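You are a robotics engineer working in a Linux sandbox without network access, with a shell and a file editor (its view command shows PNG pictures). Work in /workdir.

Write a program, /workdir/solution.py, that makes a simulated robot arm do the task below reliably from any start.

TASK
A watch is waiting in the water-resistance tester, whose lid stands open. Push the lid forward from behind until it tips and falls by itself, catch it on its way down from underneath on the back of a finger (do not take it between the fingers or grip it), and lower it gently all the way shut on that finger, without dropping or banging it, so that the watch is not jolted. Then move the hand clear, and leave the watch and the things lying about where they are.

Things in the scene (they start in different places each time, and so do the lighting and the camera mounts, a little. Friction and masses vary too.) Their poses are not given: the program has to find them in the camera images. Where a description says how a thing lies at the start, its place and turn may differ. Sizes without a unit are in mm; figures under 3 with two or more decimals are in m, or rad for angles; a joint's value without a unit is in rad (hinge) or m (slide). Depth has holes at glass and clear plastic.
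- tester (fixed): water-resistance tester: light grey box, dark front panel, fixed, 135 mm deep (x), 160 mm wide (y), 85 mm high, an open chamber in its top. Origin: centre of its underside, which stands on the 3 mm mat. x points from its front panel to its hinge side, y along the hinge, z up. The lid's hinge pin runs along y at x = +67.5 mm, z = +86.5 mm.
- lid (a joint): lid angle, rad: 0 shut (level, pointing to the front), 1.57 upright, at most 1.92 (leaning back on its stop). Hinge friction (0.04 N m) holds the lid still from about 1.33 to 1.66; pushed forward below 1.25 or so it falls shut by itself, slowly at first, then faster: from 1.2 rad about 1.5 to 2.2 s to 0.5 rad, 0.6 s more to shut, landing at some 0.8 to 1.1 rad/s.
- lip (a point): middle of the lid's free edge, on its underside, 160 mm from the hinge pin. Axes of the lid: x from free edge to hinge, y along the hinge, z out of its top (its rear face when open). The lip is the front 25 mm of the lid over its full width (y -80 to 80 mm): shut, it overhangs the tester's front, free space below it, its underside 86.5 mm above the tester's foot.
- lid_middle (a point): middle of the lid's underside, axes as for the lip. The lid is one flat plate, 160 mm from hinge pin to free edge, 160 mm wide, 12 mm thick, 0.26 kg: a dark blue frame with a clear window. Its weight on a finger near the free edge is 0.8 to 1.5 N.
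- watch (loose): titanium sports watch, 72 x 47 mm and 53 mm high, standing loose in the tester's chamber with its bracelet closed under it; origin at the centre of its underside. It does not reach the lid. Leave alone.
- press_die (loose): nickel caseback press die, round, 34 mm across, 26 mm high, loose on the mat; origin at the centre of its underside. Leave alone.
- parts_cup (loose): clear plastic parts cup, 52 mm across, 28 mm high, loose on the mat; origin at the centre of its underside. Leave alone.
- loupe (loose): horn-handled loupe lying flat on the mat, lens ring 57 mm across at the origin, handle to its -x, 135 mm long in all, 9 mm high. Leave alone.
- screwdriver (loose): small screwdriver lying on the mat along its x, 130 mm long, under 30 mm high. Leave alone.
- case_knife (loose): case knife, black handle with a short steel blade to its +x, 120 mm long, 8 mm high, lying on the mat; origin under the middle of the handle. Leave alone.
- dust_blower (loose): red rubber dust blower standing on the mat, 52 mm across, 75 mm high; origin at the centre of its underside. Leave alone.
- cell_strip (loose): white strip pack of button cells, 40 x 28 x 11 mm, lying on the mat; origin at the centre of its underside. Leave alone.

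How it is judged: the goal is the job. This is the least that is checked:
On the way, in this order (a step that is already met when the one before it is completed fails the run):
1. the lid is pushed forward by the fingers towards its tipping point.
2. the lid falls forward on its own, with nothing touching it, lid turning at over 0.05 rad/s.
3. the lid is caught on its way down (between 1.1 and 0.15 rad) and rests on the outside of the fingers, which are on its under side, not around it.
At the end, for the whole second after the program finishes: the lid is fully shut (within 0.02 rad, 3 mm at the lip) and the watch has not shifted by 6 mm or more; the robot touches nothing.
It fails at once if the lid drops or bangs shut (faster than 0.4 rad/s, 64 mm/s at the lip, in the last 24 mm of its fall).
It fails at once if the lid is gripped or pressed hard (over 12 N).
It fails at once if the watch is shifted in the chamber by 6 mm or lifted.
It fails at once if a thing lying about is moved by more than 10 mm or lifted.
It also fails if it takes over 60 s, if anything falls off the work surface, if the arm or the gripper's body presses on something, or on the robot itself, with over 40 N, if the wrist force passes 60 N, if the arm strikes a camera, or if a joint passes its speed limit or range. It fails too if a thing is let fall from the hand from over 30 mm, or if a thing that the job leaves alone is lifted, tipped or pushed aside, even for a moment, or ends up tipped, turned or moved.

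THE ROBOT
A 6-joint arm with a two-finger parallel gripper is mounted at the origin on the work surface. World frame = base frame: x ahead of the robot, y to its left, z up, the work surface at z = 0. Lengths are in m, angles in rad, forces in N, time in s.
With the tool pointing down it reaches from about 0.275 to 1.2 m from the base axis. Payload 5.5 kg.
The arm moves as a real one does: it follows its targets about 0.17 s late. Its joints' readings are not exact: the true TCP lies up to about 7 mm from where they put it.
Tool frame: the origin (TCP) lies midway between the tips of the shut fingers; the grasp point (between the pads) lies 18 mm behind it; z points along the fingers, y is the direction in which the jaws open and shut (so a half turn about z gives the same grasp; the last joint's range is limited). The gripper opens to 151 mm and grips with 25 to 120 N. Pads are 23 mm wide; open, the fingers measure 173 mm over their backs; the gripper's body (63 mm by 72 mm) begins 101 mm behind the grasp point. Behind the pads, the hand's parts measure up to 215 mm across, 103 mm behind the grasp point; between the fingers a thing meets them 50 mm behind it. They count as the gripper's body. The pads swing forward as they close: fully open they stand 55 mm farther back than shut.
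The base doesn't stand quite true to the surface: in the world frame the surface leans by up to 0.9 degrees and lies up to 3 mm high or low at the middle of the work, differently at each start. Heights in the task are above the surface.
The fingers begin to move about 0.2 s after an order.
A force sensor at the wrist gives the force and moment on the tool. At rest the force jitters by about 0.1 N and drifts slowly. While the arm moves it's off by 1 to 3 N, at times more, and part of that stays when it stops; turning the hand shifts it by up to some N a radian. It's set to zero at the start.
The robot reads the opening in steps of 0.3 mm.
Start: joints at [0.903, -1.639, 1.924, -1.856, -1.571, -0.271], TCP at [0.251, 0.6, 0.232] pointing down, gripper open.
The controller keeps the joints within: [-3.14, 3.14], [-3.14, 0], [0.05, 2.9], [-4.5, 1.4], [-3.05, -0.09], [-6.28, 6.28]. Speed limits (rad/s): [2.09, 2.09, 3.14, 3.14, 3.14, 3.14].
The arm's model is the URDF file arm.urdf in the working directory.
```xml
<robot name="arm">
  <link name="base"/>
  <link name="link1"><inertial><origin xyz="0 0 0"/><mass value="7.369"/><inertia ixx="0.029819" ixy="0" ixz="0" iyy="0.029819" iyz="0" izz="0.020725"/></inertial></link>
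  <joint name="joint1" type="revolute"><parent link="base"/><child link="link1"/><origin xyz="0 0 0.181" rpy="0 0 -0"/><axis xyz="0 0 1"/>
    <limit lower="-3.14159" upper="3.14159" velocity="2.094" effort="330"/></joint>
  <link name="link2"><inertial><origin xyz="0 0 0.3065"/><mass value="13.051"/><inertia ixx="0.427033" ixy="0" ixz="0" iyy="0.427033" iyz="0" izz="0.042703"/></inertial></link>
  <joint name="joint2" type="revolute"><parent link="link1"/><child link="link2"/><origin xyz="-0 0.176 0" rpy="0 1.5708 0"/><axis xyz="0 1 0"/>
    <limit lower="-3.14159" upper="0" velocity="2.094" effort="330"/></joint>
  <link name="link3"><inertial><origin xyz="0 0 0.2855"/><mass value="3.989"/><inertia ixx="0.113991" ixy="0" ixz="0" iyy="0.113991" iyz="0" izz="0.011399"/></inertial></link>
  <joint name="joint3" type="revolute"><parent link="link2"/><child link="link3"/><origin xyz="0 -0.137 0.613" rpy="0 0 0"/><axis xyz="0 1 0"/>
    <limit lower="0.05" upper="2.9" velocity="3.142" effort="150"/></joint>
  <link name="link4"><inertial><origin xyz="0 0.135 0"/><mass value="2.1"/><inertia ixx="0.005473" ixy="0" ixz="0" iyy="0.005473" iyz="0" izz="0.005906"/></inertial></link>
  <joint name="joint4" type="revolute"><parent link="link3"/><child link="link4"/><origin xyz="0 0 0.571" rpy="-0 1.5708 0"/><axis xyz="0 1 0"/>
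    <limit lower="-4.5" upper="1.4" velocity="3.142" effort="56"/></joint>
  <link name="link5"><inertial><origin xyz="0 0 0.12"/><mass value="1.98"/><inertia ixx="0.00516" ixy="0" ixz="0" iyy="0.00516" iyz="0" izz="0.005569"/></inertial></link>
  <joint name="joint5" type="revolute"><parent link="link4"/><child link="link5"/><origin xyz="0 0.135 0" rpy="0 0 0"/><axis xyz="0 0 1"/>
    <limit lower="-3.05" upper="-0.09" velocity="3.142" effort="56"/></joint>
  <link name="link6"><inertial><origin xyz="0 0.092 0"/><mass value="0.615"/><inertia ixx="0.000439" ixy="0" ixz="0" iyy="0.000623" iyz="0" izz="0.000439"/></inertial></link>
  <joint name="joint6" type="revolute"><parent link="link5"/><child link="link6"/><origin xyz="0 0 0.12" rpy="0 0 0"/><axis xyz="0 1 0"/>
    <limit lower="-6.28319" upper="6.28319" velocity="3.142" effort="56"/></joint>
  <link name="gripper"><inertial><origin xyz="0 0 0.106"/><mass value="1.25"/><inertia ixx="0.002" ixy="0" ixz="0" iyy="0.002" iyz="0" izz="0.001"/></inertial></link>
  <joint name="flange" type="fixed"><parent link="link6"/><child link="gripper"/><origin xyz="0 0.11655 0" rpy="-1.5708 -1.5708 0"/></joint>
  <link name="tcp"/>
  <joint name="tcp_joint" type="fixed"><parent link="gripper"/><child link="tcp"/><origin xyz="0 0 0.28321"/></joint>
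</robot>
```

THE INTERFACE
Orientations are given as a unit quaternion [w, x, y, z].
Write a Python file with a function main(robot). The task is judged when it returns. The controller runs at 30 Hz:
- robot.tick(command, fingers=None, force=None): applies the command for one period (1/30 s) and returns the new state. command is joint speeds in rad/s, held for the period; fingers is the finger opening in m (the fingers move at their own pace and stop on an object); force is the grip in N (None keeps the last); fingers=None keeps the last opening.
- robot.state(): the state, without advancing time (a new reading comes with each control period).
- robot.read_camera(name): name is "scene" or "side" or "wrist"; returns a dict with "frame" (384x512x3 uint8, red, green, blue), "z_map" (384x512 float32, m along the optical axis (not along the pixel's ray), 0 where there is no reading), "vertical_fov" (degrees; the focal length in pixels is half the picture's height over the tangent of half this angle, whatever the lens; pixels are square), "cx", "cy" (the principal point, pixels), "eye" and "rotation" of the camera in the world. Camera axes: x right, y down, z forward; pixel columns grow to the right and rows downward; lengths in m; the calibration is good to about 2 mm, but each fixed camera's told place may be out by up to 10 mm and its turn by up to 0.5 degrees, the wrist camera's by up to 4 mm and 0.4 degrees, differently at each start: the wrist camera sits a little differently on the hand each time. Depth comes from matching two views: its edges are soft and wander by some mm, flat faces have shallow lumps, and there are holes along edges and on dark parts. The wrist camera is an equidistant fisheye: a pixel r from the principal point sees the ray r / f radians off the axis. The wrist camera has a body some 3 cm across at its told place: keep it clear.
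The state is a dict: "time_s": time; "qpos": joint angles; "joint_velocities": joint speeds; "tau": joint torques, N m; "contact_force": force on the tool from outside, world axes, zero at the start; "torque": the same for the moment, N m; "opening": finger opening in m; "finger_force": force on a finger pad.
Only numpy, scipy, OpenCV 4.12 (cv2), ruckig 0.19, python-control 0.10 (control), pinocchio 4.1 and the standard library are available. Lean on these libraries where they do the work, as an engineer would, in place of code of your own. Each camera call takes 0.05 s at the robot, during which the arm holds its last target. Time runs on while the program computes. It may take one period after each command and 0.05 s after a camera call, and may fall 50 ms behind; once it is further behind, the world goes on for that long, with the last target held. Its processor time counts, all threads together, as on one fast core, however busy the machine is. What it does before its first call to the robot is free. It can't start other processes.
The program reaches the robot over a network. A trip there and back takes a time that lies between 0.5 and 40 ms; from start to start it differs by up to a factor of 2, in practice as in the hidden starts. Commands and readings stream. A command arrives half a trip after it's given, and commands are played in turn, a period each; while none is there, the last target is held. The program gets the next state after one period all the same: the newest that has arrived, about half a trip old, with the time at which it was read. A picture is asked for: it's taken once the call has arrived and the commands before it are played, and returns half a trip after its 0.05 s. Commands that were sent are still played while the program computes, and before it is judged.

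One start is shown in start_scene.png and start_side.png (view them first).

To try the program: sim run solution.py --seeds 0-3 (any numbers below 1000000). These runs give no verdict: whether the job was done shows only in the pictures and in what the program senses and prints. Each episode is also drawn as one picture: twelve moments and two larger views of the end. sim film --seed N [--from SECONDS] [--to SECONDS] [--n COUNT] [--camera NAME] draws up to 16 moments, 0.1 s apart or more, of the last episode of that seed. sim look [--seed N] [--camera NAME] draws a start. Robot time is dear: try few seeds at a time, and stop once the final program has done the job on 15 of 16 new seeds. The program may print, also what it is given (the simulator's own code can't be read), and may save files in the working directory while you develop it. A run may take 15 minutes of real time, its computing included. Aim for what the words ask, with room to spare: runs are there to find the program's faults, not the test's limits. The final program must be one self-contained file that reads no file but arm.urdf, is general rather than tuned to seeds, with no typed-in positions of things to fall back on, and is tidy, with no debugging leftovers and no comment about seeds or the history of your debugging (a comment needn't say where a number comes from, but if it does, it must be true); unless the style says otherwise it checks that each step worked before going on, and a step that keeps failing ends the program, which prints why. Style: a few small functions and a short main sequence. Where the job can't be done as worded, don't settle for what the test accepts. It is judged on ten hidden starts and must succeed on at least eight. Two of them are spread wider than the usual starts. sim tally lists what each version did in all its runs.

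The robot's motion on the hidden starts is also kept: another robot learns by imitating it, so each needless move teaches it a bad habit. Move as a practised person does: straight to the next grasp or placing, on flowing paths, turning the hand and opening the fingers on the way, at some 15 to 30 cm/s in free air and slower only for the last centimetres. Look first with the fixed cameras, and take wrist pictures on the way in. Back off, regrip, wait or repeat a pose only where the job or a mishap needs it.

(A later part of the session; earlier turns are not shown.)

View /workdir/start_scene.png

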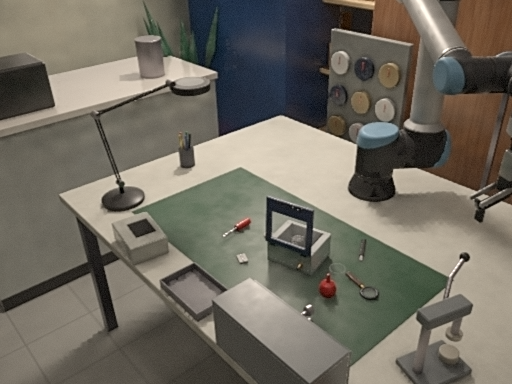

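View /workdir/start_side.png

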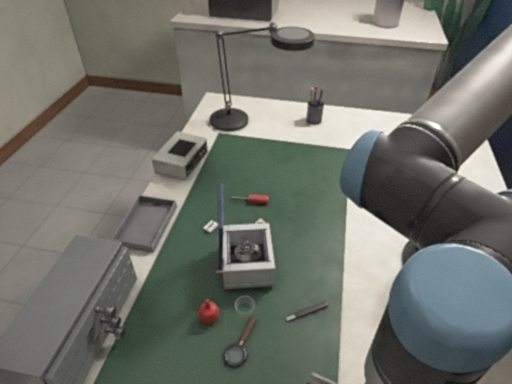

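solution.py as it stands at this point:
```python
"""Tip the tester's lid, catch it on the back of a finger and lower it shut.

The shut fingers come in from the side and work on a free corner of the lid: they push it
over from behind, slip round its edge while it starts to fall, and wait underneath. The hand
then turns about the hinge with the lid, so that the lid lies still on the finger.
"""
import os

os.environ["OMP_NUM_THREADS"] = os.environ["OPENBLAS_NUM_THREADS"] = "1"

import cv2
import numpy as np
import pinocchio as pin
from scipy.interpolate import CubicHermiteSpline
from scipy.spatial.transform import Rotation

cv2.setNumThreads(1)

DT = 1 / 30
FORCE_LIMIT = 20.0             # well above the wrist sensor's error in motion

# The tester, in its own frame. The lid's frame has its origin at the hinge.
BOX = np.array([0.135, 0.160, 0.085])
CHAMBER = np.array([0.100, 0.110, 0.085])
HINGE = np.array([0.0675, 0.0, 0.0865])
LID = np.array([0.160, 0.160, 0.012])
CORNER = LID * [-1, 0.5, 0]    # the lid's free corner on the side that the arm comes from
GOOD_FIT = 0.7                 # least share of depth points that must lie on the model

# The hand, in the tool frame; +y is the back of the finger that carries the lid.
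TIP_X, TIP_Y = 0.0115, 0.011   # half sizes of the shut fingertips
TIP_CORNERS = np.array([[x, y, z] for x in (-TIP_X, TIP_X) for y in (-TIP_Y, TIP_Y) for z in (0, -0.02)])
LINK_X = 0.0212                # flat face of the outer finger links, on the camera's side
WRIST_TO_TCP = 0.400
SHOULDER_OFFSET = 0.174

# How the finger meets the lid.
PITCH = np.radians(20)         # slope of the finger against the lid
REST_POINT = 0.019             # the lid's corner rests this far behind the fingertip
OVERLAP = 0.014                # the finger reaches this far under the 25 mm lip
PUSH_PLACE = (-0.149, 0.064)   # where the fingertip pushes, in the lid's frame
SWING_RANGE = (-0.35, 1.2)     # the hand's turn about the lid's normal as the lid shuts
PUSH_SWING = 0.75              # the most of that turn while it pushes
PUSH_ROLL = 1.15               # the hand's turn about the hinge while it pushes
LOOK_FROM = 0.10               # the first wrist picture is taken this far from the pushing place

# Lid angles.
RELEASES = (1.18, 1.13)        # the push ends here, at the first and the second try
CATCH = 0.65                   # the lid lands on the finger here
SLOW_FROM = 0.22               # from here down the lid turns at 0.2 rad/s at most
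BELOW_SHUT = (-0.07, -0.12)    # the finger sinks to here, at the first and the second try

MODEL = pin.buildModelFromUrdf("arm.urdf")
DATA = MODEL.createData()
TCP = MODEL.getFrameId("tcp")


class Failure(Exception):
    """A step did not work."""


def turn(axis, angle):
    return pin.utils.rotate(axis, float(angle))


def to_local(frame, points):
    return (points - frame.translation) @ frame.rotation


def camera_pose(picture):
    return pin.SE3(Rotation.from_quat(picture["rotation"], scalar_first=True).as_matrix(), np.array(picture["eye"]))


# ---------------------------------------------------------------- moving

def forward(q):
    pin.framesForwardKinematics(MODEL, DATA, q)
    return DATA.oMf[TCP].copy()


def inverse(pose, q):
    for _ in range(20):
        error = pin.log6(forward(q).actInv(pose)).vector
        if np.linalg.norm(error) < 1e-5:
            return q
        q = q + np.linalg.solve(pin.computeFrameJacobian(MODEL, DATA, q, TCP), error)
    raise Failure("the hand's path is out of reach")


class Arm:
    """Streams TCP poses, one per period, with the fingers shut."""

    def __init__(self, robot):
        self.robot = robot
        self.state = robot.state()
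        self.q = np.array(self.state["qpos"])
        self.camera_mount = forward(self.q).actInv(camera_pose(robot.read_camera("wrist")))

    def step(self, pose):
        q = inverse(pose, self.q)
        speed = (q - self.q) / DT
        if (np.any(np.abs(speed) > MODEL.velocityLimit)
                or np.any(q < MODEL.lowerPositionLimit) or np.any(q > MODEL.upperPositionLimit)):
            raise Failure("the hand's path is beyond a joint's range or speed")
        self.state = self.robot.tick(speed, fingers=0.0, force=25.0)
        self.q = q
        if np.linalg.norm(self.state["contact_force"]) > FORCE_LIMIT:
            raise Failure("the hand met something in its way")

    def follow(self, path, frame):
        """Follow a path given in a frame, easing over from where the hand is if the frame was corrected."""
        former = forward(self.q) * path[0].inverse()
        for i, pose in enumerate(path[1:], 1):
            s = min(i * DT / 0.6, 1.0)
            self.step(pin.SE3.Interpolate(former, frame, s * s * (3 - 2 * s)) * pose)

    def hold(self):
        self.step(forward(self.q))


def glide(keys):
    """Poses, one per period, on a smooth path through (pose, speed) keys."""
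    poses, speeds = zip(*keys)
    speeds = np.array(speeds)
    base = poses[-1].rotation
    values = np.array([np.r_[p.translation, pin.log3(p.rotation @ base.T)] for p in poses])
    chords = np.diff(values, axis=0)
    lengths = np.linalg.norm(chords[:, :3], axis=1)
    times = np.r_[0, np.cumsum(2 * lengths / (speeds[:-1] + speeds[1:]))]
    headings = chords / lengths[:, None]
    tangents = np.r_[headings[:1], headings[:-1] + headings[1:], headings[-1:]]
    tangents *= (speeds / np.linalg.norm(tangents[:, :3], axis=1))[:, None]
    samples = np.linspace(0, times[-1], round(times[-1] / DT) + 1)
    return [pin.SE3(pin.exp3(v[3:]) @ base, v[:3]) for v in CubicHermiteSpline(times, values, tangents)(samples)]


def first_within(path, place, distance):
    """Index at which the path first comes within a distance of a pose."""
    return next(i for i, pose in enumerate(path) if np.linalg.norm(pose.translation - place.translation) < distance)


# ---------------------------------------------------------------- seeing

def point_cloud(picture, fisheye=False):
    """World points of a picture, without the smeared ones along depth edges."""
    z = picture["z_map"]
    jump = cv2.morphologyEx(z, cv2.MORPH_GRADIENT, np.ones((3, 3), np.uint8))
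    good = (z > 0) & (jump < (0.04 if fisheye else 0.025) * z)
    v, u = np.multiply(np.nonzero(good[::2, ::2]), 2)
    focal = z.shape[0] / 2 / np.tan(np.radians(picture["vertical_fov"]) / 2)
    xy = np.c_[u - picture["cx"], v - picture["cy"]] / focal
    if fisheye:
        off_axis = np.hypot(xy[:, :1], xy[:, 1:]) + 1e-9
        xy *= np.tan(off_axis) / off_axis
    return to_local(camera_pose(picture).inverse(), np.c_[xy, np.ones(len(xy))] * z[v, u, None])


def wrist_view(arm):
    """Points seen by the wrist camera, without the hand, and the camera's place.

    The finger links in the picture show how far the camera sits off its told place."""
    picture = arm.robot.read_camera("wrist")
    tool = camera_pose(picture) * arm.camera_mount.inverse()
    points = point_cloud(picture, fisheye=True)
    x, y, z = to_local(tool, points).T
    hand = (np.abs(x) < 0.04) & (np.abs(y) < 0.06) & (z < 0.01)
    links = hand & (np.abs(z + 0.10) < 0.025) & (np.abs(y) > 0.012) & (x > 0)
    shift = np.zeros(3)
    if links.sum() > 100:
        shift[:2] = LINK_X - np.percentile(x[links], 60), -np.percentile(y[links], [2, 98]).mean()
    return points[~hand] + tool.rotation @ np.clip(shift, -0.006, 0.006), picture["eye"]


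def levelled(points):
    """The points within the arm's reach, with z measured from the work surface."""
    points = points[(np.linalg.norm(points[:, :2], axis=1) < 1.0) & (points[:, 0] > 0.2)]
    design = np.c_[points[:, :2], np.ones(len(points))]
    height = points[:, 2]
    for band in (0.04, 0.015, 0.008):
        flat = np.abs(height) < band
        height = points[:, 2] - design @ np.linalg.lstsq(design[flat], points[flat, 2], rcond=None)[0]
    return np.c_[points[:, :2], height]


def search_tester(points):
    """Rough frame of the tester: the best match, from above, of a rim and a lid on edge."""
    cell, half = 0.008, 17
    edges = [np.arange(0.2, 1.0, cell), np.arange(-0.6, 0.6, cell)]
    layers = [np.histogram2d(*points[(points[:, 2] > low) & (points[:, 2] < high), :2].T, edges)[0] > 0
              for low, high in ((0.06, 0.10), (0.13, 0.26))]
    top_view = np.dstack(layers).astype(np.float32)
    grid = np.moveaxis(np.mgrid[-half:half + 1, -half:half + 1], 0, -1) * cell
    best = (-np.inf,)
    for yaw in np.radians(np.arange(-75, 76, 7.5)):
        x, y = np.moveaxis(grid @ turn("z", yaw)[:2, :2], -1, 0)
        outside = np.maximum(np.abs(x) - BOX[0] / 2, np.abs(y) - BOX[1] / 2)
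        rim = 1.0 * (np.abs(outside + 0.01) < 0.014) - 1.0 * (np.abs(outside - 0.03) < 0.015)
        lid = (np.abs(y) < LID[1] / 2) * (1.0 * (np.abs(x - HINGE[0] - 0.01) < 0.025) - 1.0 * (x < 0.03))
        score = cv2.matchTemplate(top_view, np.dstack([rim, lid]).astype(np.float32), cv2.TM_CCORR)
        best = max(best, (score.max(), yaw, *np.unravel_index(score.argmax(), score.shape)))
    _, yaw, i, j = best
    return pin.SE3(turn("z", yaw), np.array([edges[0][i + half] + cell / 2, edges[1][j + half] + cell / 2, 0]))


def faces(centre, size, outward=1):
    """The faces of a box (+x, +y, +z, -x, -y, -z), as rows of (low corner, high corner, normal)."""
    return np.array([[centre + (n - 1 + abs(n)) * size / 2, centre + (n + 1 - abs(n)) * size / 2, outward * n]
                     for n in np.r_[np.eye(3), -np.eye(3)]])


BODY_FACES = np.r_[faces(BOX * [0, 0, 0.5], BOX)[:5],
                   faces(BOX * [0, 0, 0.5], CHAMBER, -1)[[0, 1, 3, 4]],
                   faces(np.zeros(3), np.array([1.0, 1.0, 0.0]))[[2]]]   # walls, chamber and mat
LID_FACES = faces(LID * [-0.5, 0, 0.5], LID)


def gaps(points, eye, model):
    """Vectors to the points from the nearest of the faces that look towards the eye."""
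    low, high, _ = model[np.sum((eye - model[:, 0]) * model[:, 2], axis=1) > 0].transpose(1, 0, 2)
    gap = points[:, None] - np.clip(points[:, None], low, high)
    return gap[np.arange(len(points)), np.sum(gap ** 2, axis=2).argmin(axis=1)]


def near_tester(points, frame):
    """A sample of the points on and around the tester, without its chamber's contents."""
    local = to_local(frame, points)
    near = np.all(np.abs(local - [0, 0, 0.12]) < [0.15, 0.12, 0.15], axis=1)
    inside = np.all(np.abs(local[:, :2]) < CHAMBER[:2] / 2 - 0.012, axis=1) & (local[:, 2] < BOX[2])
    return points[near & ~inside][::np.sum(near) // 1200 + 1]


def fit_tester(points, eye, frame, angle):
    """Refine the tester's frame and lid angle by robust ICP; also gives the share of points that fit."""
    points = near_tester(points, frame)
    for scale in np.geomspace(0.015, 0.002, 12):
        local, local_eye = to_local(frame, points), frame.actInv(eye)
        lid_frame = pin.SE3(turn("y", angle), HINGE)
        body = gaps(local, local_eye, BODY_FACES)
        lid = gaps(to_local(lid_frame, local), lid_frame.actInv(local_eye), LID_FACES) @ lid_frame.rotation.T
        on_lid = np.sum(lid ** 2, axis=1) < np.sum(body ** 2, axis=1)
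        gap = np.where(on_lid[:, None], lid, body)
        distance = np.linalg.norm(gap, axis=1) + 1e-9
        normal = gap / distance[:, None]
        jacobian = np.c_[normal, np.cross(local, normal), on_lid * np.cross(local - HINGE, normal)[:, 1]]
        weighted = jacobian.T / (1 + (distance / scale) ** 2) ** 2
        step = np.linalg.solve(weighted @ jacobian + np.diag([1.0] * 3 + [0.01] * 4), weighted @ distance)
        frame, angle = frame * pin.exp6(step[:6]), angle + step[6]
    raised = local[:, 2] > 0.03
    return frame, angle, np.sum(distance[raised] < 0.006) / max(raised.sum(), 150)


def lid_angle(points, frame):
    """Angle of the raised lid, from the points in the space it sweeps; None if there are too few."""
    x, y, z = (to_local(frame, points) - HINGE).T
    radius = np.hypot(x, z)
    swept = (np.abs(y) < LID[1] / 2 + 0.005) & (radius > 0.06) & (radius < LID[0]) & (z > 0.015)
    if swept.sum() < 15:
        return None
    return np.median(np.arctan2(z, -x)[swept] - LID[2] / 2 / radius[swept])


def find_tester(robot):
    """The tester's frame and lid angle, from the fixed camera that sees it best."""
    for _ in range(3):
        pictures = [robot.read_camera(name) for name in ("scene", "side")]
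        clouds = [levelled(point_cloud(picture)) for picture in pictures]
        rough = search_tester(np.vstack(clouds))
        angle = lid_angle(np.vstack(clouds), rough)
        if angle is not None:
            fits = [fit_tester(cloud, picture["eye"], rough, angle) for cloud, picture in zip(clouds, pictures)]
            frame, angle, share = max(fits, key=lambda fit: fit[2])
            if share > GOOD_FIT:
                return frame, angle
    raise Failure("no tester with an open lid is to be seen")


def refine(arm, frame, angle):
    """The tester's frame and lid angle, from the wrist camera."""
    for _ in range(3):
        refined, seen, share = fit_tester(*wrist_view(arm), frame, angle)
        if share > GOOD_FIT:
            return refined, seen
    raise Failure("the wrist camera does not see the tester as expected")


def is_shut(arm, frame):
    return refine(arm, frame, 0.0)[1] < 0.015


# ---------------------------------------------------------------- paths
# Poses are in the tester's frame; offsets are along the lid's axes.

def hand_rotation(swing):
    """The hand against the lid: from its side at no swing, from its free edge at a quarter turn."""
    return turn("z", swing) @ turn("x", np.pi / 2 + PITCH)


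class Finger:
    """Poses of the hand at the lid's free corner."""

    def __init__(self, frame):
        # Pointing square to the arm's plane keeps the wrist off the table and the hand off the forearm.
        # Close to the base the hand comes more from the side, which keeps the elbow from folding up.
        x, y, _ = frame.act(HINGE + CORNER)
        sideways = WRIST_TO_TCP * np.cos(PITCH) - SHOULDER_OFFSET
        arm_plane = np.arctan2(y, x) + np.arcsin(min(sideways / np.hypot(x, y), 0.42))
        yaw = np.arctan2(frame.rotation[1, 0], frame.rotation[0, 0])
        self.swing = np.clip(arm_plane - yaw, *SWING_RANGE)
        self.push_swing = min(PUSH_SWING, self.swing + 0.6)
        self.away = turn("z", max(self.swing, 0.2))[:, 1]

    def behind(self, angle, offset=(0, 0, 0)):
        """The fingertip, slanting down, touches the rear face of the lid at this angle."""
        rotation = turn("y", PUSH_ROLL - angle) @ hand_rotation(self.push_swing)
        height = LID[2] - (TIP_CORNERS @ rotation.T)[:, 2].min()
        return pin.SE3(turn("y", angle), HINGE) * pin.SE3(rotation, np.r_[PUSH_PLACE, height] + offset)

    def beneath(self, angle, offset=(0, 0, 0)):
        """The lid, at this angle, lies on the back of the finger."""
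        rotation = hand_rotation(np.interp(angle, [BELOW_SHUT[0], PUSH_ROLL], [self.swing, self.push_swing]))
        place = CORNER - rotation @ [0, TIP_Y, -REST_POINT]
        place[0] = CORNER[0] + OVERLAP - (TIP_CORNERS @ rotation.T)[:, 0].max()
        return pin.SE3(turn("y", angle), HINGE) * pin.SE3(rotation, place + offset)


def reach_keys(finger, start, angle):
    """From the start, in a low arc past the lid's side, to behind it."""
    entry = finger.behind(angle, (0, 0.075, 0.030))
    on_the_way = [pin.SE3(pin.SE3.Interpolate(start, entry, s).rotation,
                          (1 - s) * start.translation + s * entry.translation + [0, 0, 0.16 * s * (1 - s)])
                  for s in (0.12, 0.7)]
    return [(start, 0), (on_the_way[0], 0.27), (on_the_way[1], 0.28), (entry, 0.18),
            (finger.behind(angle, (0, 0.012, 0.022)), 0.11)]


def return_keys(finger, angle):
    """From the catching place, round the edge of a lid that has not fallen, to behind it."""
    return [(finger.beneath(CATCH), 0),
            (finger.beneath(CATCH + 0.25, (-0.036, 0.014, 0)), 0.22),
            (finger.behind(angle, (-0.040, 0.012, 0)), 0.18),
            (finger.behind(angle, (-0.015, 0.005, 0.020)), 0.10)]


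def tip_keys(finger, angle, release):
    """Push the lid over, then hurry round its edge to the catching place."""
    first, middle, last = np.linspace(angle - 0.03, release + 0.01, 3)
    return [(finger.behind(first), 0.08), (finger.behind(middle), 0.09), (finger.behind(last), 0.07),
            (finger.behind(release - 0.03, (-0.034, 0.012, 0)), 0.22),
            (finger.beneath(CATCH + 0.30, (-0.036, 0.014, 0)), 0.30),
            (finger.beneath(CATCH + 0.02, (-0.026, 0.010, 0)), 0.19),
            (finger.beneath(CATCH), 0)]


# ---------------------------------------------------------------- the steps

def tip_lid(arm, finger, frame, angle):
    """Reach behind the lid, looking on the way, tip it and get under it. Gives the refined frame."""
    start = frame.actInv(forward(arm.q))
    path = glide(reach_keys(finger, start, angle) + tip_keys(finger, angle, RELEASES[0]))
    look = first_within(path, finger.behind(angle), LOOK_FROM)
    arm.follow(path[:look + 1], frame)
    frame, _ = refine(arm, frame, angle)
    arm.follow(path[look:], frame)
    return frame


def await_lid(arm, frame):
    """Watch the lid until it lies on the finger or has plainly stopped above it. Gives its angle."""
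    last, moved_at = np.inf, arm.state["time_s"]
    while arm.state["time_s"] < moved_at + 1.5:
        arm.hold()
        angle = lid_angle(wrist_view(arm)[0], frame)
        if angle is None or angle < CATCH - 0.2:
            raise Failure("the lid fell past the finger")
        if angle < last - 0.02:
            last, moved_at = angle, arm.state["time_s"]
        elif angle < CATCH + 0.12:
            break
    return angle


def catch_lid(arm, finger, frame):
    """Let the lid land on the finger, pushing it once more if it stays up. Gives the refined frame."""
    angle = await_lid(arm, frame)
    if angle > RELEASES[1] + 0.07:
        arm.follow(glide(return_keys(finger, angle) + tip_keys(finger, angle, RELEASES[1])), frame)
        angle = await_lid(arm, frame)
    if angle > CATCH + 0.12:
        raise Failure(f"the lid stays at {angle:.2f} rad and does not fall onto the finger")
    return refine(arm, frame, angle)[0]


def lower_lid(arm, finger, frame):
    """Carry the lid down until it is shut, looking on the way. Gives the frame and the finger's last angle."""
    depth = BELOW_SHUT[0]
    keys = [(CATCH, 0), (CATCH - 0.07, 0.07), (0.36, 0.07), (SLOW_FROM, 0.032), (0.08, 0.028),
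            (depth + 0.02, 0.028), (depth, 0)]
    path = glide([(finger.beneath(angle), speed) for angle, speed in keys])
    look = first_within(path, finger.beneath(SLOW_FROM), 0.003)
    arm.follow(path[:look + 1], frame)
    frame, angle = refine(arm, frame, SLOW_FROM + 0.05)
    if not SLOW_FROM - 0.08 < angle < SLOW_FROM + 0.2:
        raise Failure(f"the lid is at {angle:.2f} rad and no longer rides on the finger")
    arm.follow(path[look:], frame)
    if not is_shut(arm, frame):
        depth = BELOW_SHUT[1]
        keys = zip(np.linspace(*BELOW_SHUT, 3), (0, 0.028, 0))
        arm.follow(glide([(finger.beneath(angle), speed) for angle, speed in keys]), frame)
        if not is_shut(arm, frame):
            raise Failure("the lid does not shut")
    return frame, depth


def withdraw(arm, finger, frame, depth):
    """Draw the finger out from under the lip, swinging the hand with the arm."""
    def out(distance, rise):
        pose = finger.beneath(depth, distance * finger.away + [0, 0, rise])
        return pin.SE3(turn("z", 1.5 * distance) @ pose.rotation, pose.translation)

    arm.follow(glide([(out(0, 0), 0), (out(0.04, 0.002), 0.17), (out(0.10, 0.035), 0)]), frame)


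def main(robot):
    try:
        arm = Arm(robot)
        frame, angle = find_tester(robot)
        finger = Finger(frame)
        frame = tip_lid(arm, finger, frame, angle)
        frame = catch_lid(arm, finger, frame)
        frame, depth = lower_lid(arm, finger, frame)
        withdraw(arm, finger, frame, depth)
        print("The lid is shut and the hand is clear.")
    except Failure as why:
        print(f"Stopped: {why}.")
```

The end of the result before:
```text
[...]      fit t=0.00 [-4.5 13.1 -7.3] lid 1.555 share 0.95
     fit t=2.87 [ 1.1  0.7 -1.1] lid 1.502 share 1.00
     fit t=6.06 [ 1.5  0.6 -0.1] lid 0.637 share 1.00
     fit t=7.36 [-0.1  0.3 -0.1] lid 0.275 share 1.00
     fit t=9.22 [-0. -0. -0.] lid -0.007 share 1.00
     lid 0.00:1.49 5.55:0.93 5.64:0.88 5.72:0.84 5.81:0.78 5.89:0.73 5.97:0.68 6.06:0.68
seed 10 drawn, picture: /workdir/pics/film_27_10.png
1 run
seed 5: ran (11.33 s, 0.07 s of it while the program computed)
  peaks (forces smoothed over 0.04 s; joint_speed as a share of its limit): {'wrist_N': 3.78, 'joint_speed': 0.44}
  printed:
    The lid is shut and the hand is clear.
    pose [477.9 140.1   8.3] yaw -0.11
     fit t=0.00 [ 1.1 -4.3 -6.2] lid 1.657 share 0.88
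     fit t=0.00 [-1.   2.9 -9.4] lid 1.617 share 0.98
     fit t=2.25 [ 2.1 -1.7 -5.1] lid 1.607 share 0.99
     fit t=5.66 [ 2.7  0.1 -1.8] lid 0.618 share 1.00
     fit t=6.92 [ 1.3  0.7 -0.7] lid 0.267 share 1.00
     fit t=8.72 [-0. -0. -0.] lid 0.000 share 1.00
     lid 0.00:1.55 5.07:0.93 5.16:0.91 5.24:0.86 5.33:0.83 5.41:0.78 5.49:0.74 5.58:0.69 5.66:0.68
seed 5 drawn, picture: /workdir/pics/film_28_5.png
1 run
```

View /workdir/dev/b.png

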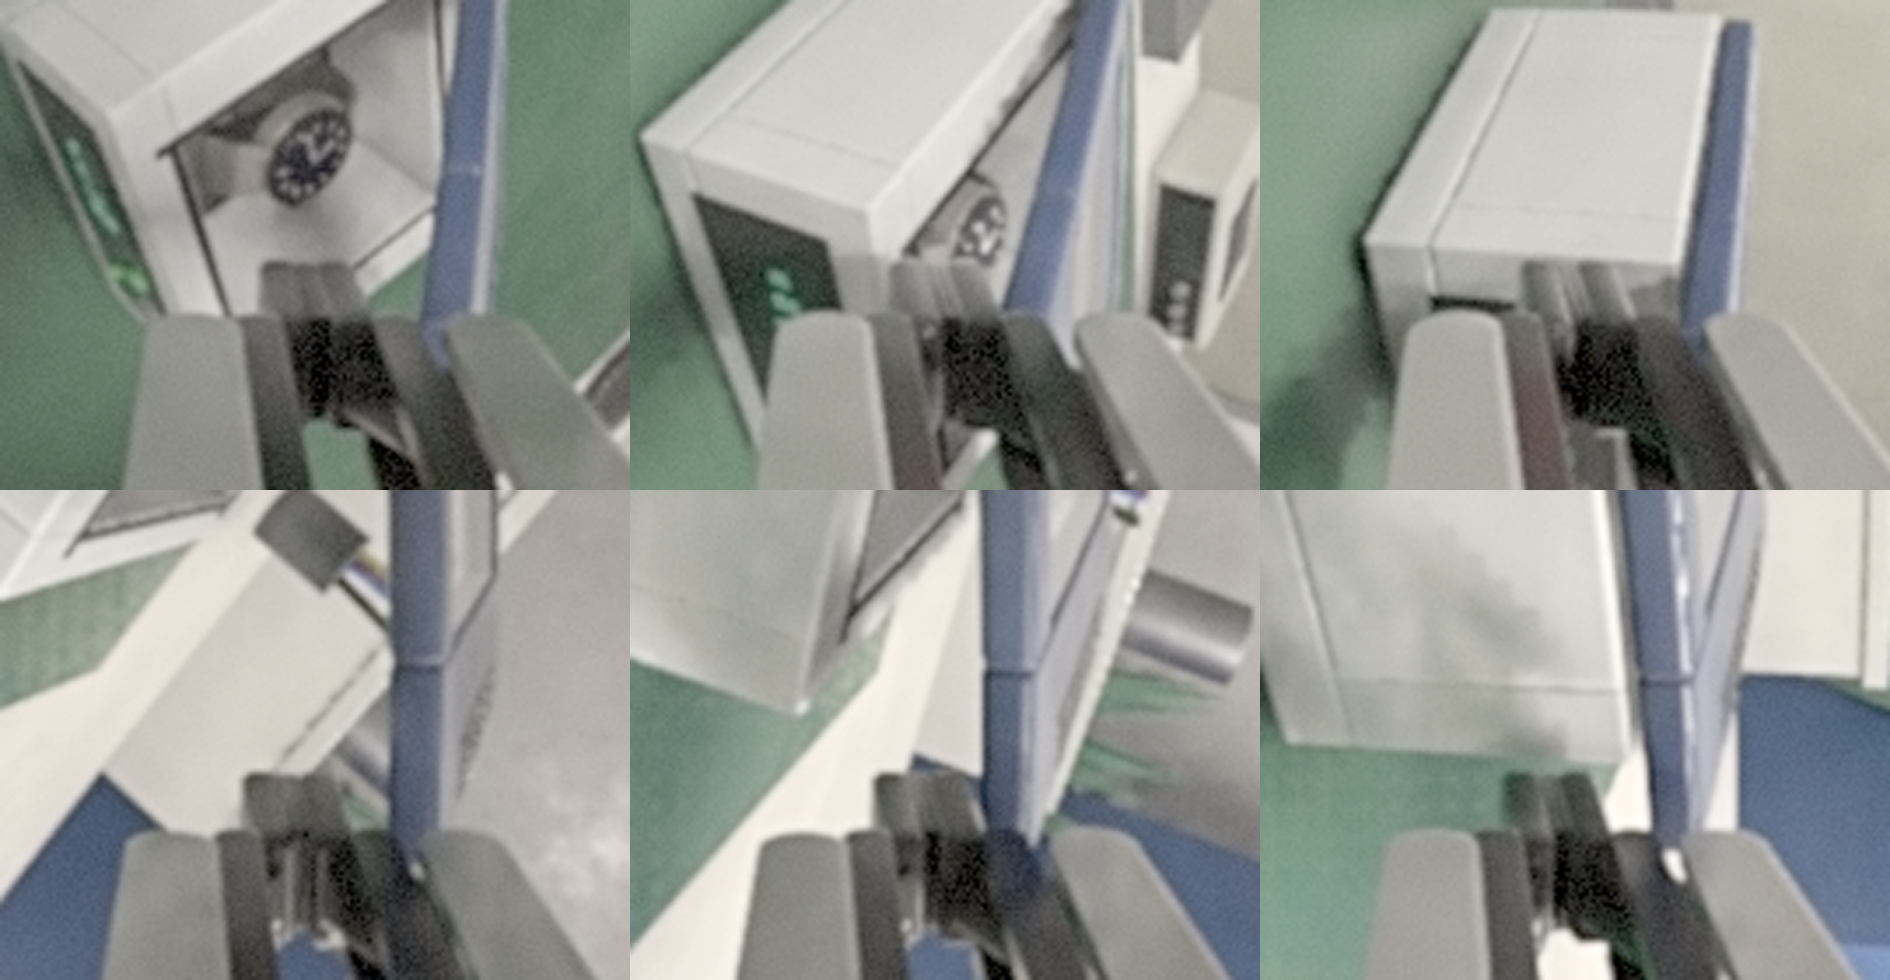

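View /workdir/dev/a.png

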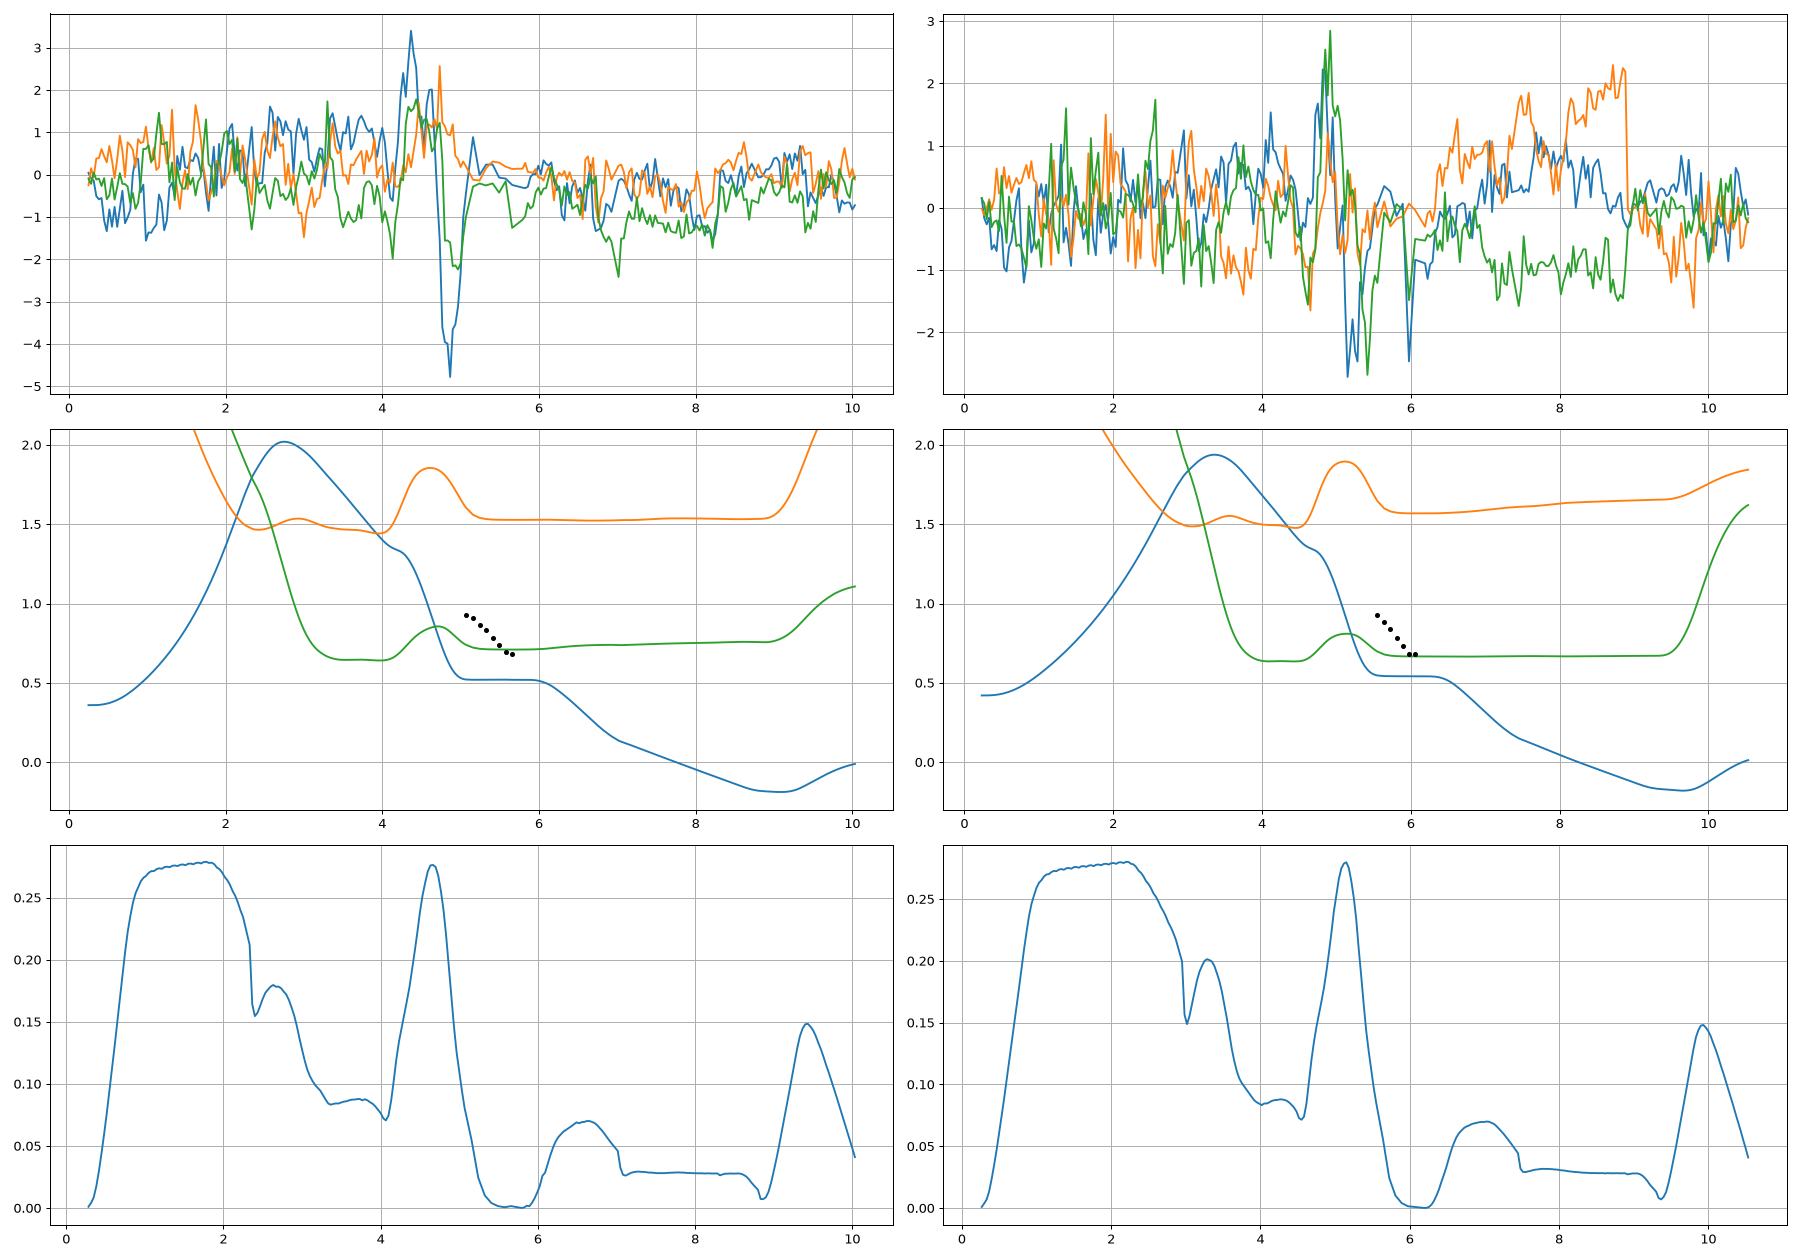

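```bash
cd /workdir; sed -i 's/\[1\] < 0.015$/[1] < 0.02/' solution.py; python dev/sweep.py | sed 's/obst.*\]//' | awk '$7>0.65||$9>2.84||/FAIL/' | grep -v ' at '; cat solution.py; awk 'length>120' solution.py
```

```text
0.38 -0.2 0.45 swing 11 v 1.00 q3 2.98 q5 -2.85 wz 0.19  fore 0.13 base 0.10
0.38 -0.1 0.25 swing 11 v 0.67 q3 2.78 q5 -2.72 wz 0.20  fore 0.13 base 0.17
0.38 -0.1 0.45 swing 11 v 0.67 q3 2.79 q5 -2.77 wz 0.20  fore 0.13 base 0.19
0.38 0 0.45 swing 11 v 0.70 q3 2.78 q5 -2.71 wz 0.20  fore 0.13 base 0.16
0.43 -0.2 0.45 swing 11 v 0.78 q3 2.92 q5 -2.85 wz 0.19  fore 0.13 base 0.13
"""Tip the tester's lid, catch it on the back of a finger and lower it shut.

The shut fingers come in from the side and work on a free corner of the lid: they push it
over from behind, slip round its edge while it starts to fall, and wait underneath. The hand
then turns about the hinge with the lid, so that the lid lies still on the finger.
"""
import os

os.environ["OMP_NUM_THREADS"] = os.environ["OPENBLAS_NUM_THREADS"] = "1"

import cv2
import numpy as np
import pinocchio as pin
from scipy.interpolate import CubicHermiteSpline
from scipy.spatial.transform import Rotation

cv2.setNumThreads(1)

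DT = 1 / 30
FORCE_LIMIT = 20.0             # well above the wrist sensor's error in motion

# The tester, in its own frame. The lid's frame has its origin at the hinge.
BOX = np.array([0.135, 0.160, 0.085])
CHAMBER = np.array([0.100, 0.110, 0.085])
HINGE = np.array([0.0675, 0.0, 0.0865])
LID = np.array([0.160, 0.160, 0.012])
CORNER = LID * [-1, 0.5, 0]    # the lid's free corner on the side that the arm comes from
GOOD_FIT = 0.7                 # least share of depth points that must lie on the model

# The hand, in the tool frame; +y is the back of the finger that carries the lid.
TIP_X, TIP_Y = 0.0115, 0.011   # half sizes of the shut fingertips
TIP_CORNERS = np.array([[x, y, z] for x in (-TIP_X, TIP_X) for y in (-TIP_Y, TIP_Y) for z in (0, -0.02)])
LINK_X = 0.0212                # flat face of the outer finger links, on the camera's side
WRIST_TO_TCP = 0.400
SHOULDER_OFFSET = 0.174

# How the finger meets the lid.
PITCH = np.radians(20)         # slope of the finger against the lid
REST_POINT = 0.019             # the lid's corner rests this far behind the fingertip
OVERLAP = 0.014                # the finger reaches this far under the 25 mm lip
PUSH_PLACE = (-0.149, 0.064)   # where the fingertip pushes, in the lid's frame
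SWING_RANGE = (-0.35, 1.2)     # the hand's turn about the lid's normal as the lid shuts
PUSH_SWING = 0.75              # the most of that turn while it pushes
PUSH_ROLL = 1.15               # the hand's turn about the hinge while it pushes
LOOK_FROM = 0.10               # the first wrist picture is taken this far from the pushing place

# Lid angles.
RELEASES = (1.18, 1.13)        # the push ends here, at the first and the second try
CATCH = 0.65                   # the lid lands on the finger here
SLOW_FROM = 0.22               # from here down the lid turns at 0.2 rad/s at most
BELOW_SHUT = (-0.07, -0.12)    # the finger sinks to here, at the first and the second try

MODEL = pin.buildModelFromUrdf("arm.urdf")
DATA = MODEL.createData()
TCP = MODEL.getFrameId("tcp")


class Failure(Exception):
    """A step did not work."""


def turn(axis, angle):
    return pin.utils.rotate(axis, float(angle))


def to_local(frame, points):
    return (points - frame.translation) @ frame.rotation


def camera_pose(picture):
    return pin.SE3(Rotation.from_quat(picture["rotation"], scalar_first=True).as_matrix(), np.array(picture["eye"]))


# ---------------------------------------------------------------- moving

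def forward(q):
    pin.framesForwardKinematics(MODEL, DATA, q)
    return DATA.oMf[TCP].copy()


def inverse(pose, q):
    for _ in range(20):
        error = pin.log6(forward(q).actInv(pose)).vector
        if np.linalg.norm(error) < 1e-5:
            return q
        q = q + np.linalg.solve(pin.computeFrameJacobian(MODEL, DATA, q, TCP), error)
    raise Failure("the hand's path is out of reach")


class Arm:
    """Streams TCP poses, one per period, with the fingers shut."""

    def __init__(self, robot):
        self.robot = robot
        self.state = robot.state()
        self.q = np.array(self.state["qpos"])
        self.camera_mount = forward(self.q).actInv(camera_pose(robot.read_camera("wrist")))

    def step(self, pose):
        q = inverse(pose, self.q)
        speed = (q - self.q) / DT
        if (np.any(np.abs(speed) > MODEL.velocityLimit)
                or np.any(q < MODEL.lowerPositionLimit) or np.any(q > MODEL.upperPositionLimit)):
            raise Failure("the hand's path is beyond a joint's range or speed")
        self.state = self.robot.tick(speed, fingers=0.0, force=25.0)
        self.q = q
        if np.linalg.norm(self.state["contact_force"]) > FORCE_LIMIT:
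            raise Failure("the hand met something in its way")

    def follow(self, path, frame):
        """Follow a path given in a frame, easing over from where the hand is if the frame was corrected."""
        former = forward(self.q) * path[0].inverse()
        for i, pose in enumerate(path[1:], 1):
            s = min(i * DT / 0.6, 1.0)
            self.step(pin.SE3.Interpolate(former, frame, s * s * (3 - 2 * s)) * pose)

    def hold(self):
        self.step(forward(self.q))


def glide(keys):
    """Poses, one per period, on a smooth path through (pose, speed) keys."""
    poses, speeds = zip(*keys)
    speeds = np.array(speeds)
    base = poses[-1].rotation
    values = np.array([np.r_[p.translation, pin.log3(p.rotation @ base.T)] for p in poses])
    chords = np.diff(values, axis=0)
    lengths = np.linalg.norm(chords[:, :3], axis=1)
    times = np.r_[0, np.cumsum(2 * lengths / (speeds[:-1] + speeds[1:]))]
    headings = chords / lengths[:, None]
    tangents = np.r_[headings[:1], headings[:-1] + headings[1:], headings[-1:]]
    tangents *= (speeds / np.linalg.norm(tangents[:, :3], axis=1))[:, None]
    samples = np.linspace(0, times[-1], round(times[-1] / DT) + 1)
    return [pin.SE3(pin.exp3(v[3:]) @ base, v[:3]) for v in CubicHermiteSpline(times, values, tangents)(samples)]


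def first_within(path, place, distance):
    """Index at which the path first comes within a distance of a pose."""
    return next(i for i, pose in enumerate(path) if np.linalg.norm(pose.translation - place.translation) < distance)


# ---------------------------------------------------------------- seeing

def point_cloud(picture, fisheye=False):
    """World points of a picture, without the smeared ones along depth edges."""
    z = picture["z_map"]
    jump = cv2.morphologyEx(z, cv2.MORPH_GRADIENT, np.ones((3, 3), np.uint8))
    good = (z > 0) & (jump < (0.04 if fisheye else 0.025) * z)
    v, u = np.multiply(np.nonzero(good[::2, ::2]), 2)
    focal = z.shape[0] / 2 / np.tan(np.radians(picture["vertical_fov"]) / 2)
    xy = np.c_[u - picture["cx"], v - picture["cy"]] / focal
    if fisheye:
        off_axis = np.hypot(xy[:, :1], xy[:, 1:]) + 1e-9
        xy *= np.tan(off_axis) / off_axis
    return to_local(camera_pose(picture).inverse(), np.c_[xy, np.ones(len(xy))] * z[v, u, None])


def wrist_view(arm):
    """Points seen by the wrist camera, without the hand, and the camera's place.

    The finger links in the picture show how far the camera sits off its told place."""
    picture = arm.robot.read_camera("wrist")
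    tool = camera_pose(picture) * arm.camera_mount.inverse()
    points = point_cloud(picture, fisheye=True)
    x, y, z = to_local(tool, points).T
    hand = (np.abs(x) < 0.04) & (np.abs(y) < 0.06) & (z < 0.01)
    links = hand & (np.abs(z + 0.10) < 0.025) & (np.abs(y) > 0.012) & (x > 0)
    shift = np.zeros(3)
    if links.sum() > 100:
        shift[:2] = LINK_X - np.percentile(x[links], 60), -np.percentile(y[links], [2, 98]).mean()
    return points[~hand] + tool.rotation @ np.clip(shift, -0.006, 0.006), picture["eye"]


def levelled(points):
    """The points within the arm's reach, with z measured from the work surface."""
    points = points[(np.linalg.norm(points[:, :2], axis=1) < 1.0) & (points[:, 0] > 0.2)]
    design = np.c_[points[:, :2], np.ones(len(points))]
    height = points[:, 2]
    for band in (0.04, 0.015, 0.008):
        flat = np.abs(height) < band
        height = points[:, 2] - design @ np.linalg.lstsq(design[flat], points[flat, 2], rcond=None)[0]
    return np.c_[points[:, :2], height]


def search_tester(points):
    """Rough frame of the tester: the best match, from above, of a rim and a lid on edge."""
    cell, half = 0.008, 17
    edges = [np.arange(0.2, 1.0, cell), np.arange(-0.6, 0.6, cell)]
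    layers = [np.histogram2d(*points[(points[:, 2] > low) & (points[:, 2] < high), :2].T, edges)[0] > 0
              for low, high in ((0.06, 0.10), (0.13, 0.26))]
    top_view = np.dstack(layers).astype(np.float32)
    grid = np.moveaxis(np.mgrid[-half:half + 1, -half:half + 1], 0, -1) * cell
    best = (-np.inf,)
    for yaw in np.radians(np.arange(-75, 76, 7.5)):
        x, y = np.moveaxis(grid @ turn("z", yaw)[:2, :2], -1, 0)
        outside = np.maximum(np.abs(x) - BOX[0] / 2, np.abs(y) - BOX[1] / 2)
        rim = 1.0 * (np.abs(outside + 0.01) < 0.014) - 1.0 * (np.abs(outside - 0.03) < 0.015)
        lid = (np.abs(y) < LID[1] / 2) * (1.0 * (np.abs(x - HINGE[0] - 0.01) < 0.025) - 1.0 * (x < 0.03))
        score = cv2.matchTemplate(top_view, np.dstack([rim, lid]).astype(np.float32), cv2.TM_CCORR)
        best = max(best, (score.max(), yaw, *np.unravel_index(score.argmax(), score.shape)))
    _, yaw, i, j = best
    return pin.SE3(turn("z", yaw), np.array([edges[0][i + half] + cell / 2, edges[1][j + half] + cell / 2, 0]))


def faces(centre, size, outward=1):
    """The faces of a box (+x, +y, +z, -x, -y, -z), as rows of (low corner, high corner, normal)."""
    return np.array([[centre + (n - 1 + abs(n)) * size / 2, centre + (n + 1 - abs(n)) * size / 2, outward * n]
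                     for n in np.r_[np.eye(3), -np.eye(3)]])


BODY_FACES = np.r_[faces(BOX * [0, 0, 0.5], BOX)[:5],
                   faces(BOX * [0, 0, 0.5], CHAMBER, -1)[[0, 1, 3, 4]],
                   faces(np.zeros(3), np.array([1.0, 1.0, 0.0]))[[2]]]   # walls, chamber and mat
LID_FACES = faces(LID * [-0.5, 0, 0.5], LID)


def gaps(points, eye, model):
    """Vectors to the points from the nearest of the faces that look towards the eye."""
    low, high, _ = model[np.sum((eye - model[:, 0]) * model[:, 2], axis=1) > 0].transpose(1, 0, 2)
    gap = points[:, None] - np.clip(points[:, None], low, high)
    return gap[np.arange(len(points)), np.sum(gap ** 2, axis=2).argmin(axis=1)]


def near_tester(points, frame):
    """A sample of the points on and around the tester, without its chamber's contents."""
    local = to_local(frame, points)
    near = np.all(np.abs(local - [0, 0, 0.12]) < [0.15, 0.12, 0.15], axis=1)
    inside = np.all(np.abs(local[:, :2]) < CHAMBER[:2] / 2 - 0.012, axis=1) & (local[:, 2] < BOX[2])
    return points[near & ~inside][::np.sum(near) // 1200 + 1]


def fit_tester(points, eye, frame, angle):
    """Refine the tester's frame and lid angle by robust ICP; also gives the share of points that fit."""
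    points = near_tester(points, frame)
    for scale in np.geomspace(0.015, 0.002, 12):
        local, local_eye = to_local(frame, points), frame.actInv(eye)
        lid_frame = pin.SE3(turn("y", angle), HINGE)
        body = gaps(local, local_eye, BODY_FACES)
        lid = gaps(to_local(lid_frame, local), lid_frame.actInv(local_eye), LID_FACES) @ lid_frame.rotation.T
        on_lid = np.sum(lid ** 2, axis=1) < np.sum(body ** 2, axis=1)
        gap = np.where(on_lid[:, None], lid, body)
        distance = np.linalg.norm(gap, axis=1) + 1e-9
        normal = gap / distance[:, None]
        jacobian = np.c_[normal, np.cross(local, normal), on_lid * np.cross(local - HINGE, normal)[:, 1]]
        weighted = jacobian.T / (1 + (distance / scale) ** 2) ** 2
        step = np.linalg.solve(weighted @ jacobian + np.diag([1.0] * 3 + [0.01] * 4), weighted @ distance)
        frame, angle = frame * pin.exp6(step[:6]), angle + step[6]
    raised = local[:, 2] > 0.03
    return frame, angle, np.sum(distance[raised] < 0.006) / max(raised.sum(), 150)


def lid_angle(points, frame):
    """Angle of the raised lid, from the points in the space it sweeps; None if there are too few."""
    x, y, z = (to_local(frame, points) - HINGE).T
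    radius = np.hypot(x, z)
    swept = (np.abs(y) < LID[1] / 2 + 0.005) & (radius > 0.06) & (radius < LID[0]) & (z > 0.015)
    if swept.sum() < 15:
        return None
    return np.median(np.arctan2(z, -x)[swept] - LID[2] / 2 / radius[swept])


def find_tester(robot):
    """The tester's frame and lid angle, from the fixed camera that sees it best."""
    for _ in range(3):
        pictures = [robot.read_camera(name) for name in ("scene", "side")]
        clouds = [levelled(point_cloud(picture)) for picture in pictures]
        rough = search_tester(np.vstack(clouds))
        angle = lid_angle(np.vstack(clouds), rough)
        if angle is not None:
            fits = [fit_tester(cloud, picture["eye"], rough, angle) for cloud, picture in zip(clouds, pictures)]
            frame, angle, share = max(fits, key=lambda fit: fit[2])
            if share > GOOD_FIT:
                return frame, angle
    raise Failure("no tester with an open lid is to be seen")


def refine(arm, frame, angle):
    """The tester's frame and lid angle, from the wrist camera."""
    for _ in range(3):
        refined, seen, share = fit_tester(*wrist_view(arm), frame, angle)
        if share > GOOD_FIT:
            return refined, seen
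    raise Failure("the wrist camera does not see the tester as expected")


def is_shut(arm, frame):
    return refine(arm, frame, 0.0)[1] < 0.02


# ---------------------------------------------------------------- paths
# Poses are in the tester's frame; offsets are along the lid's axes.

def hand_rotation(swing):
    """The hand against the lid: from its side at no swing, from its free edge at a quarter turn."""
    return turn("z", swing) @ turn("x", np.pi / 2 + PITCH)


class Finger:
    """Poses of the hand at the lid's free corner."""

    def __init__(self, frame):
        # Pointing square to the arm's plane keeps the wrist off the table and the hand off the forearm.
        # Close to the base the hand comes more from the side, which keeps the elbow from folding up.
        x, y, _ = frame.act(HINGE + CORNER)
        sideways = WRIST_TO_TCP * np.cos(PITCH) - SHOULDER_OFFSET
        arm_plane = np.arctan2(y, x) + np.arcsin(min(sideways / np.hypot(x, y), 0.42))
        yaw = np.arctan2(frame.rotation[1, 0], frame.rotation[0, 0])
        self.swing = np.clip(arm_plane - yaw, *SWING_RANGE)
        self.push_swing = min(PUSH_SWING, self.swing + 0.6)
        self.away = turn("z", max(self.swing, 0.2))[:, 1]

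    def behind(self, angle, offset=(0, 0, 0)):
        """The fingertip, slanting down, touches the rear face of the lid at this angle."""
        rotation = turn("y", PUSH_ROLL - angle) @ hand_rotation(self.push_swing)
        height = LID[2] - (TIP_CORNERS @ rotation.T)[:, 2].min()
        return pin.SE3(turn("y", angle), HINGE) * pin.SE3(rotation, np.r_[PUSH_PLACE, height] + offset)

    def beneath(self, angle, offset=(0, 0, 0)):
        """The lid, at this angle, lies on the back of the finger."""
        rotation = hand_rotation(np.interp(angle, [BELOW_SHUT[0], PUSH_ROLL], [self.swing, self.push_swing]))
        place = CORNER - rotation @ [0, TIP_Y, -REST_POINT]
        place[0] = CORNER[0] + OVERLAP - (TIP_CORNERS @ rotation.T)[:, 0].max()
        return pin.SE3(turn("y", angle), HINGE) * pin.SE3(rotation, place + offset)


def reach_keys(finger, start, angle):
    """From the start, in a low arc past the lid's side, to behind it."""
    entry = finger.behind(angle, (0, 0.075, 0.030))
    on_the_way = [pin.SE3(pin.SE3.Interpolate(start, entry, s).rotation,
                          (1 - s) * start.translation + s * entry.translation + [0, 0, 0.16 * s * (1 - s)])
                  for s in (0.12, 0.7)]
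    return [(start, 0), (on_the_way[0], 0.27), (on_the_way[1], 0.28), (entry, 0.18),
            (finger.behind(angle, (0, 0.012, 0.022)), 0.11)]


def return_keys(finger, angle):
    """From the catching place, round the edge of a lid that has not fallen, to behind it."""
    return [(finger.beneath(CATCH), 0),
            (finger.beneath(CATCH + 0.25, (-0.036, 0.014, 0)), 0.22),
            (finger.behind(angle, (-0.040, 0.012, 0)), 0.18),
            (finger.behind(angle, (-0.015, 0.005, 0.020)), 0.10)]


def tip_keys(finger, angle, release):
    """Push the lid over, then hurry round its edge to the catching place."""
    first, middle, last = np.linspace(angle - 0.03, release + 0.01, 3)
    return [(finger.behind(first), 0.08), (finger.behind(middle), 0.09), (finger.behind(last), 0.07),
            (finger.behind(release - 0.03, (-0.034, 0.012, 0)), 0.22),
            (finger.beneath(CATCH + 0.30, (-0.036, 0.014, 0)), 0.30),
            (finger.beneath(CATCH + 0.02, (-0.026, 0.010, 0)), 0.19),
            (finger.beneath(CATCH), 0)]


# ---------------------------------------------------------------- the steps

def tip_lid(arm, finger, frame, angle):
    """Reach behind the lid, looking on the way, tip it and get under it. Gives the refined frame."""
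    start = frame.actInv(forward(arm.q))
    path = glide(reach_keys(finger, start, angle) + tip_keys(finger, angle, RELEASES[0]))
    look = first_within(path, finger.behind(angle), LOOK_FROM)
    arm.follow(path[:look + 1], frame)
    frame, _ = refine(arm, frame, angle)
    arm.follow(path[look:], frame)
    return frame


def await_lid(arm, frame):
    """Watch the lid until it lies on the finger or has plainly stopped above it. Gives its angle."""
    last, moved_at = np.inf, arm.state["time_s"]
    while arm.state["time_s"] < moved_at + 1.5:
        arm.hold()
        angle = lid_angle(wrist_view(arm)[0], frame)
        if angle is None or angle < CATCH - 0.2:
            raise Failure("the lid fell past the finger")
        if angle < last - 0.02:
            last, moved_at = angle, arm.state["time_s"]
        elif angle < CATCH + 0.12:
            break
    return angle


def catch_lid(arm, finger, frame):
    """Let the lid land on the finger, pushing it once more if it stays up. Gives the refined frame."""
    angle = await_lid(arm, frame)
    if angle > RELEASES[1] + 0.07:
        arm.follow(glide(return_keys(finger, angle) + tip_keys(finger, angle, RELEASES[1])), frame)
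        angle = await_lid(arm, frame)
    if angle > CATCH + 0.12:
        raise Failure(f"the lid stays at {angle:.2f} rad and does not fall onto the finger")
    return refine(arm, frame, angle)[0]


def lower_lid(arm, finger, frame):
    """Carry the lid down until it is shut, looking on the way. Gives the frame and the finger's last angle."""
    depth = BELOW_SHUT[0]
    keys = [(CATCH, 0), (CATCH - 0.07, 0.07), (0.36, 0.07), (SLOW_FROM, 0.032), (0.08, 0.028),
            (depth + 0.02, 0.028), (depth, 0)]
    path = glide([(finger.beneath(angle), speed) for angle, speed in keys])
    look = first_within(path, finger.beneath(SLOW_FROM), 0.003)
    arm.follow(path[:look + 1], frame)
    frame, angle = refine(arm, frame, SLOW_FROM + 0.05)
    if not SLOW_FROM - 0.08 < angle < SLOW_FROM + 0.2:
        raise Failure(f"the lid is at {angle:.2f} rad and no longer rides on the finger")
    arm.follow(path[look:], frame)
    if not is_shut(arm, frame):
        depth = BELOW_SHUT[1]
        keys = zip(np.linspace(*BELOW_SHUT, 3), (0, 0.028, 0))
        arm.follow(glide([(finger.beneath(angle), speed) for angle, speed in keys]), frame)
        if not is_shut(arm, frame):
            raise Failure("the lid does not shut")
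    return frame, depth


def withdraw(arm, finger, frame, depth):
    """Draw the finger out from under the lip, swinging the hand with the arm."""
    def out(distance, rise):
        pose = finger.beneath(depth, distance * finger.away + [0, 0, rise])
        return pin.SE3(turn("z", 1.5 * distance) @ pose.rotation, pose.translation)

    arm.follow(glide([(out(0, 0), 0), (out(0.04, 0.002), 0.17), (out(0.10, 0.035), 0)]), frame)


def main(robot):
    try:
        arm = Arm(robot)
        frame, angle = find_tester(robot)
        finger = Finger(frame)
        frame = tip_lid(arm, finger, frame, angle)
        frame = catch_lid(arm, finger, frame)
        frame, depth = lower_lid(arm, finger, frame)
        withdraw(arm, finger, frame, depth)
        print("The lid is shut and the hand is clear.")
    except Failure as why:
        print(f"Stopped: {why}.")
```

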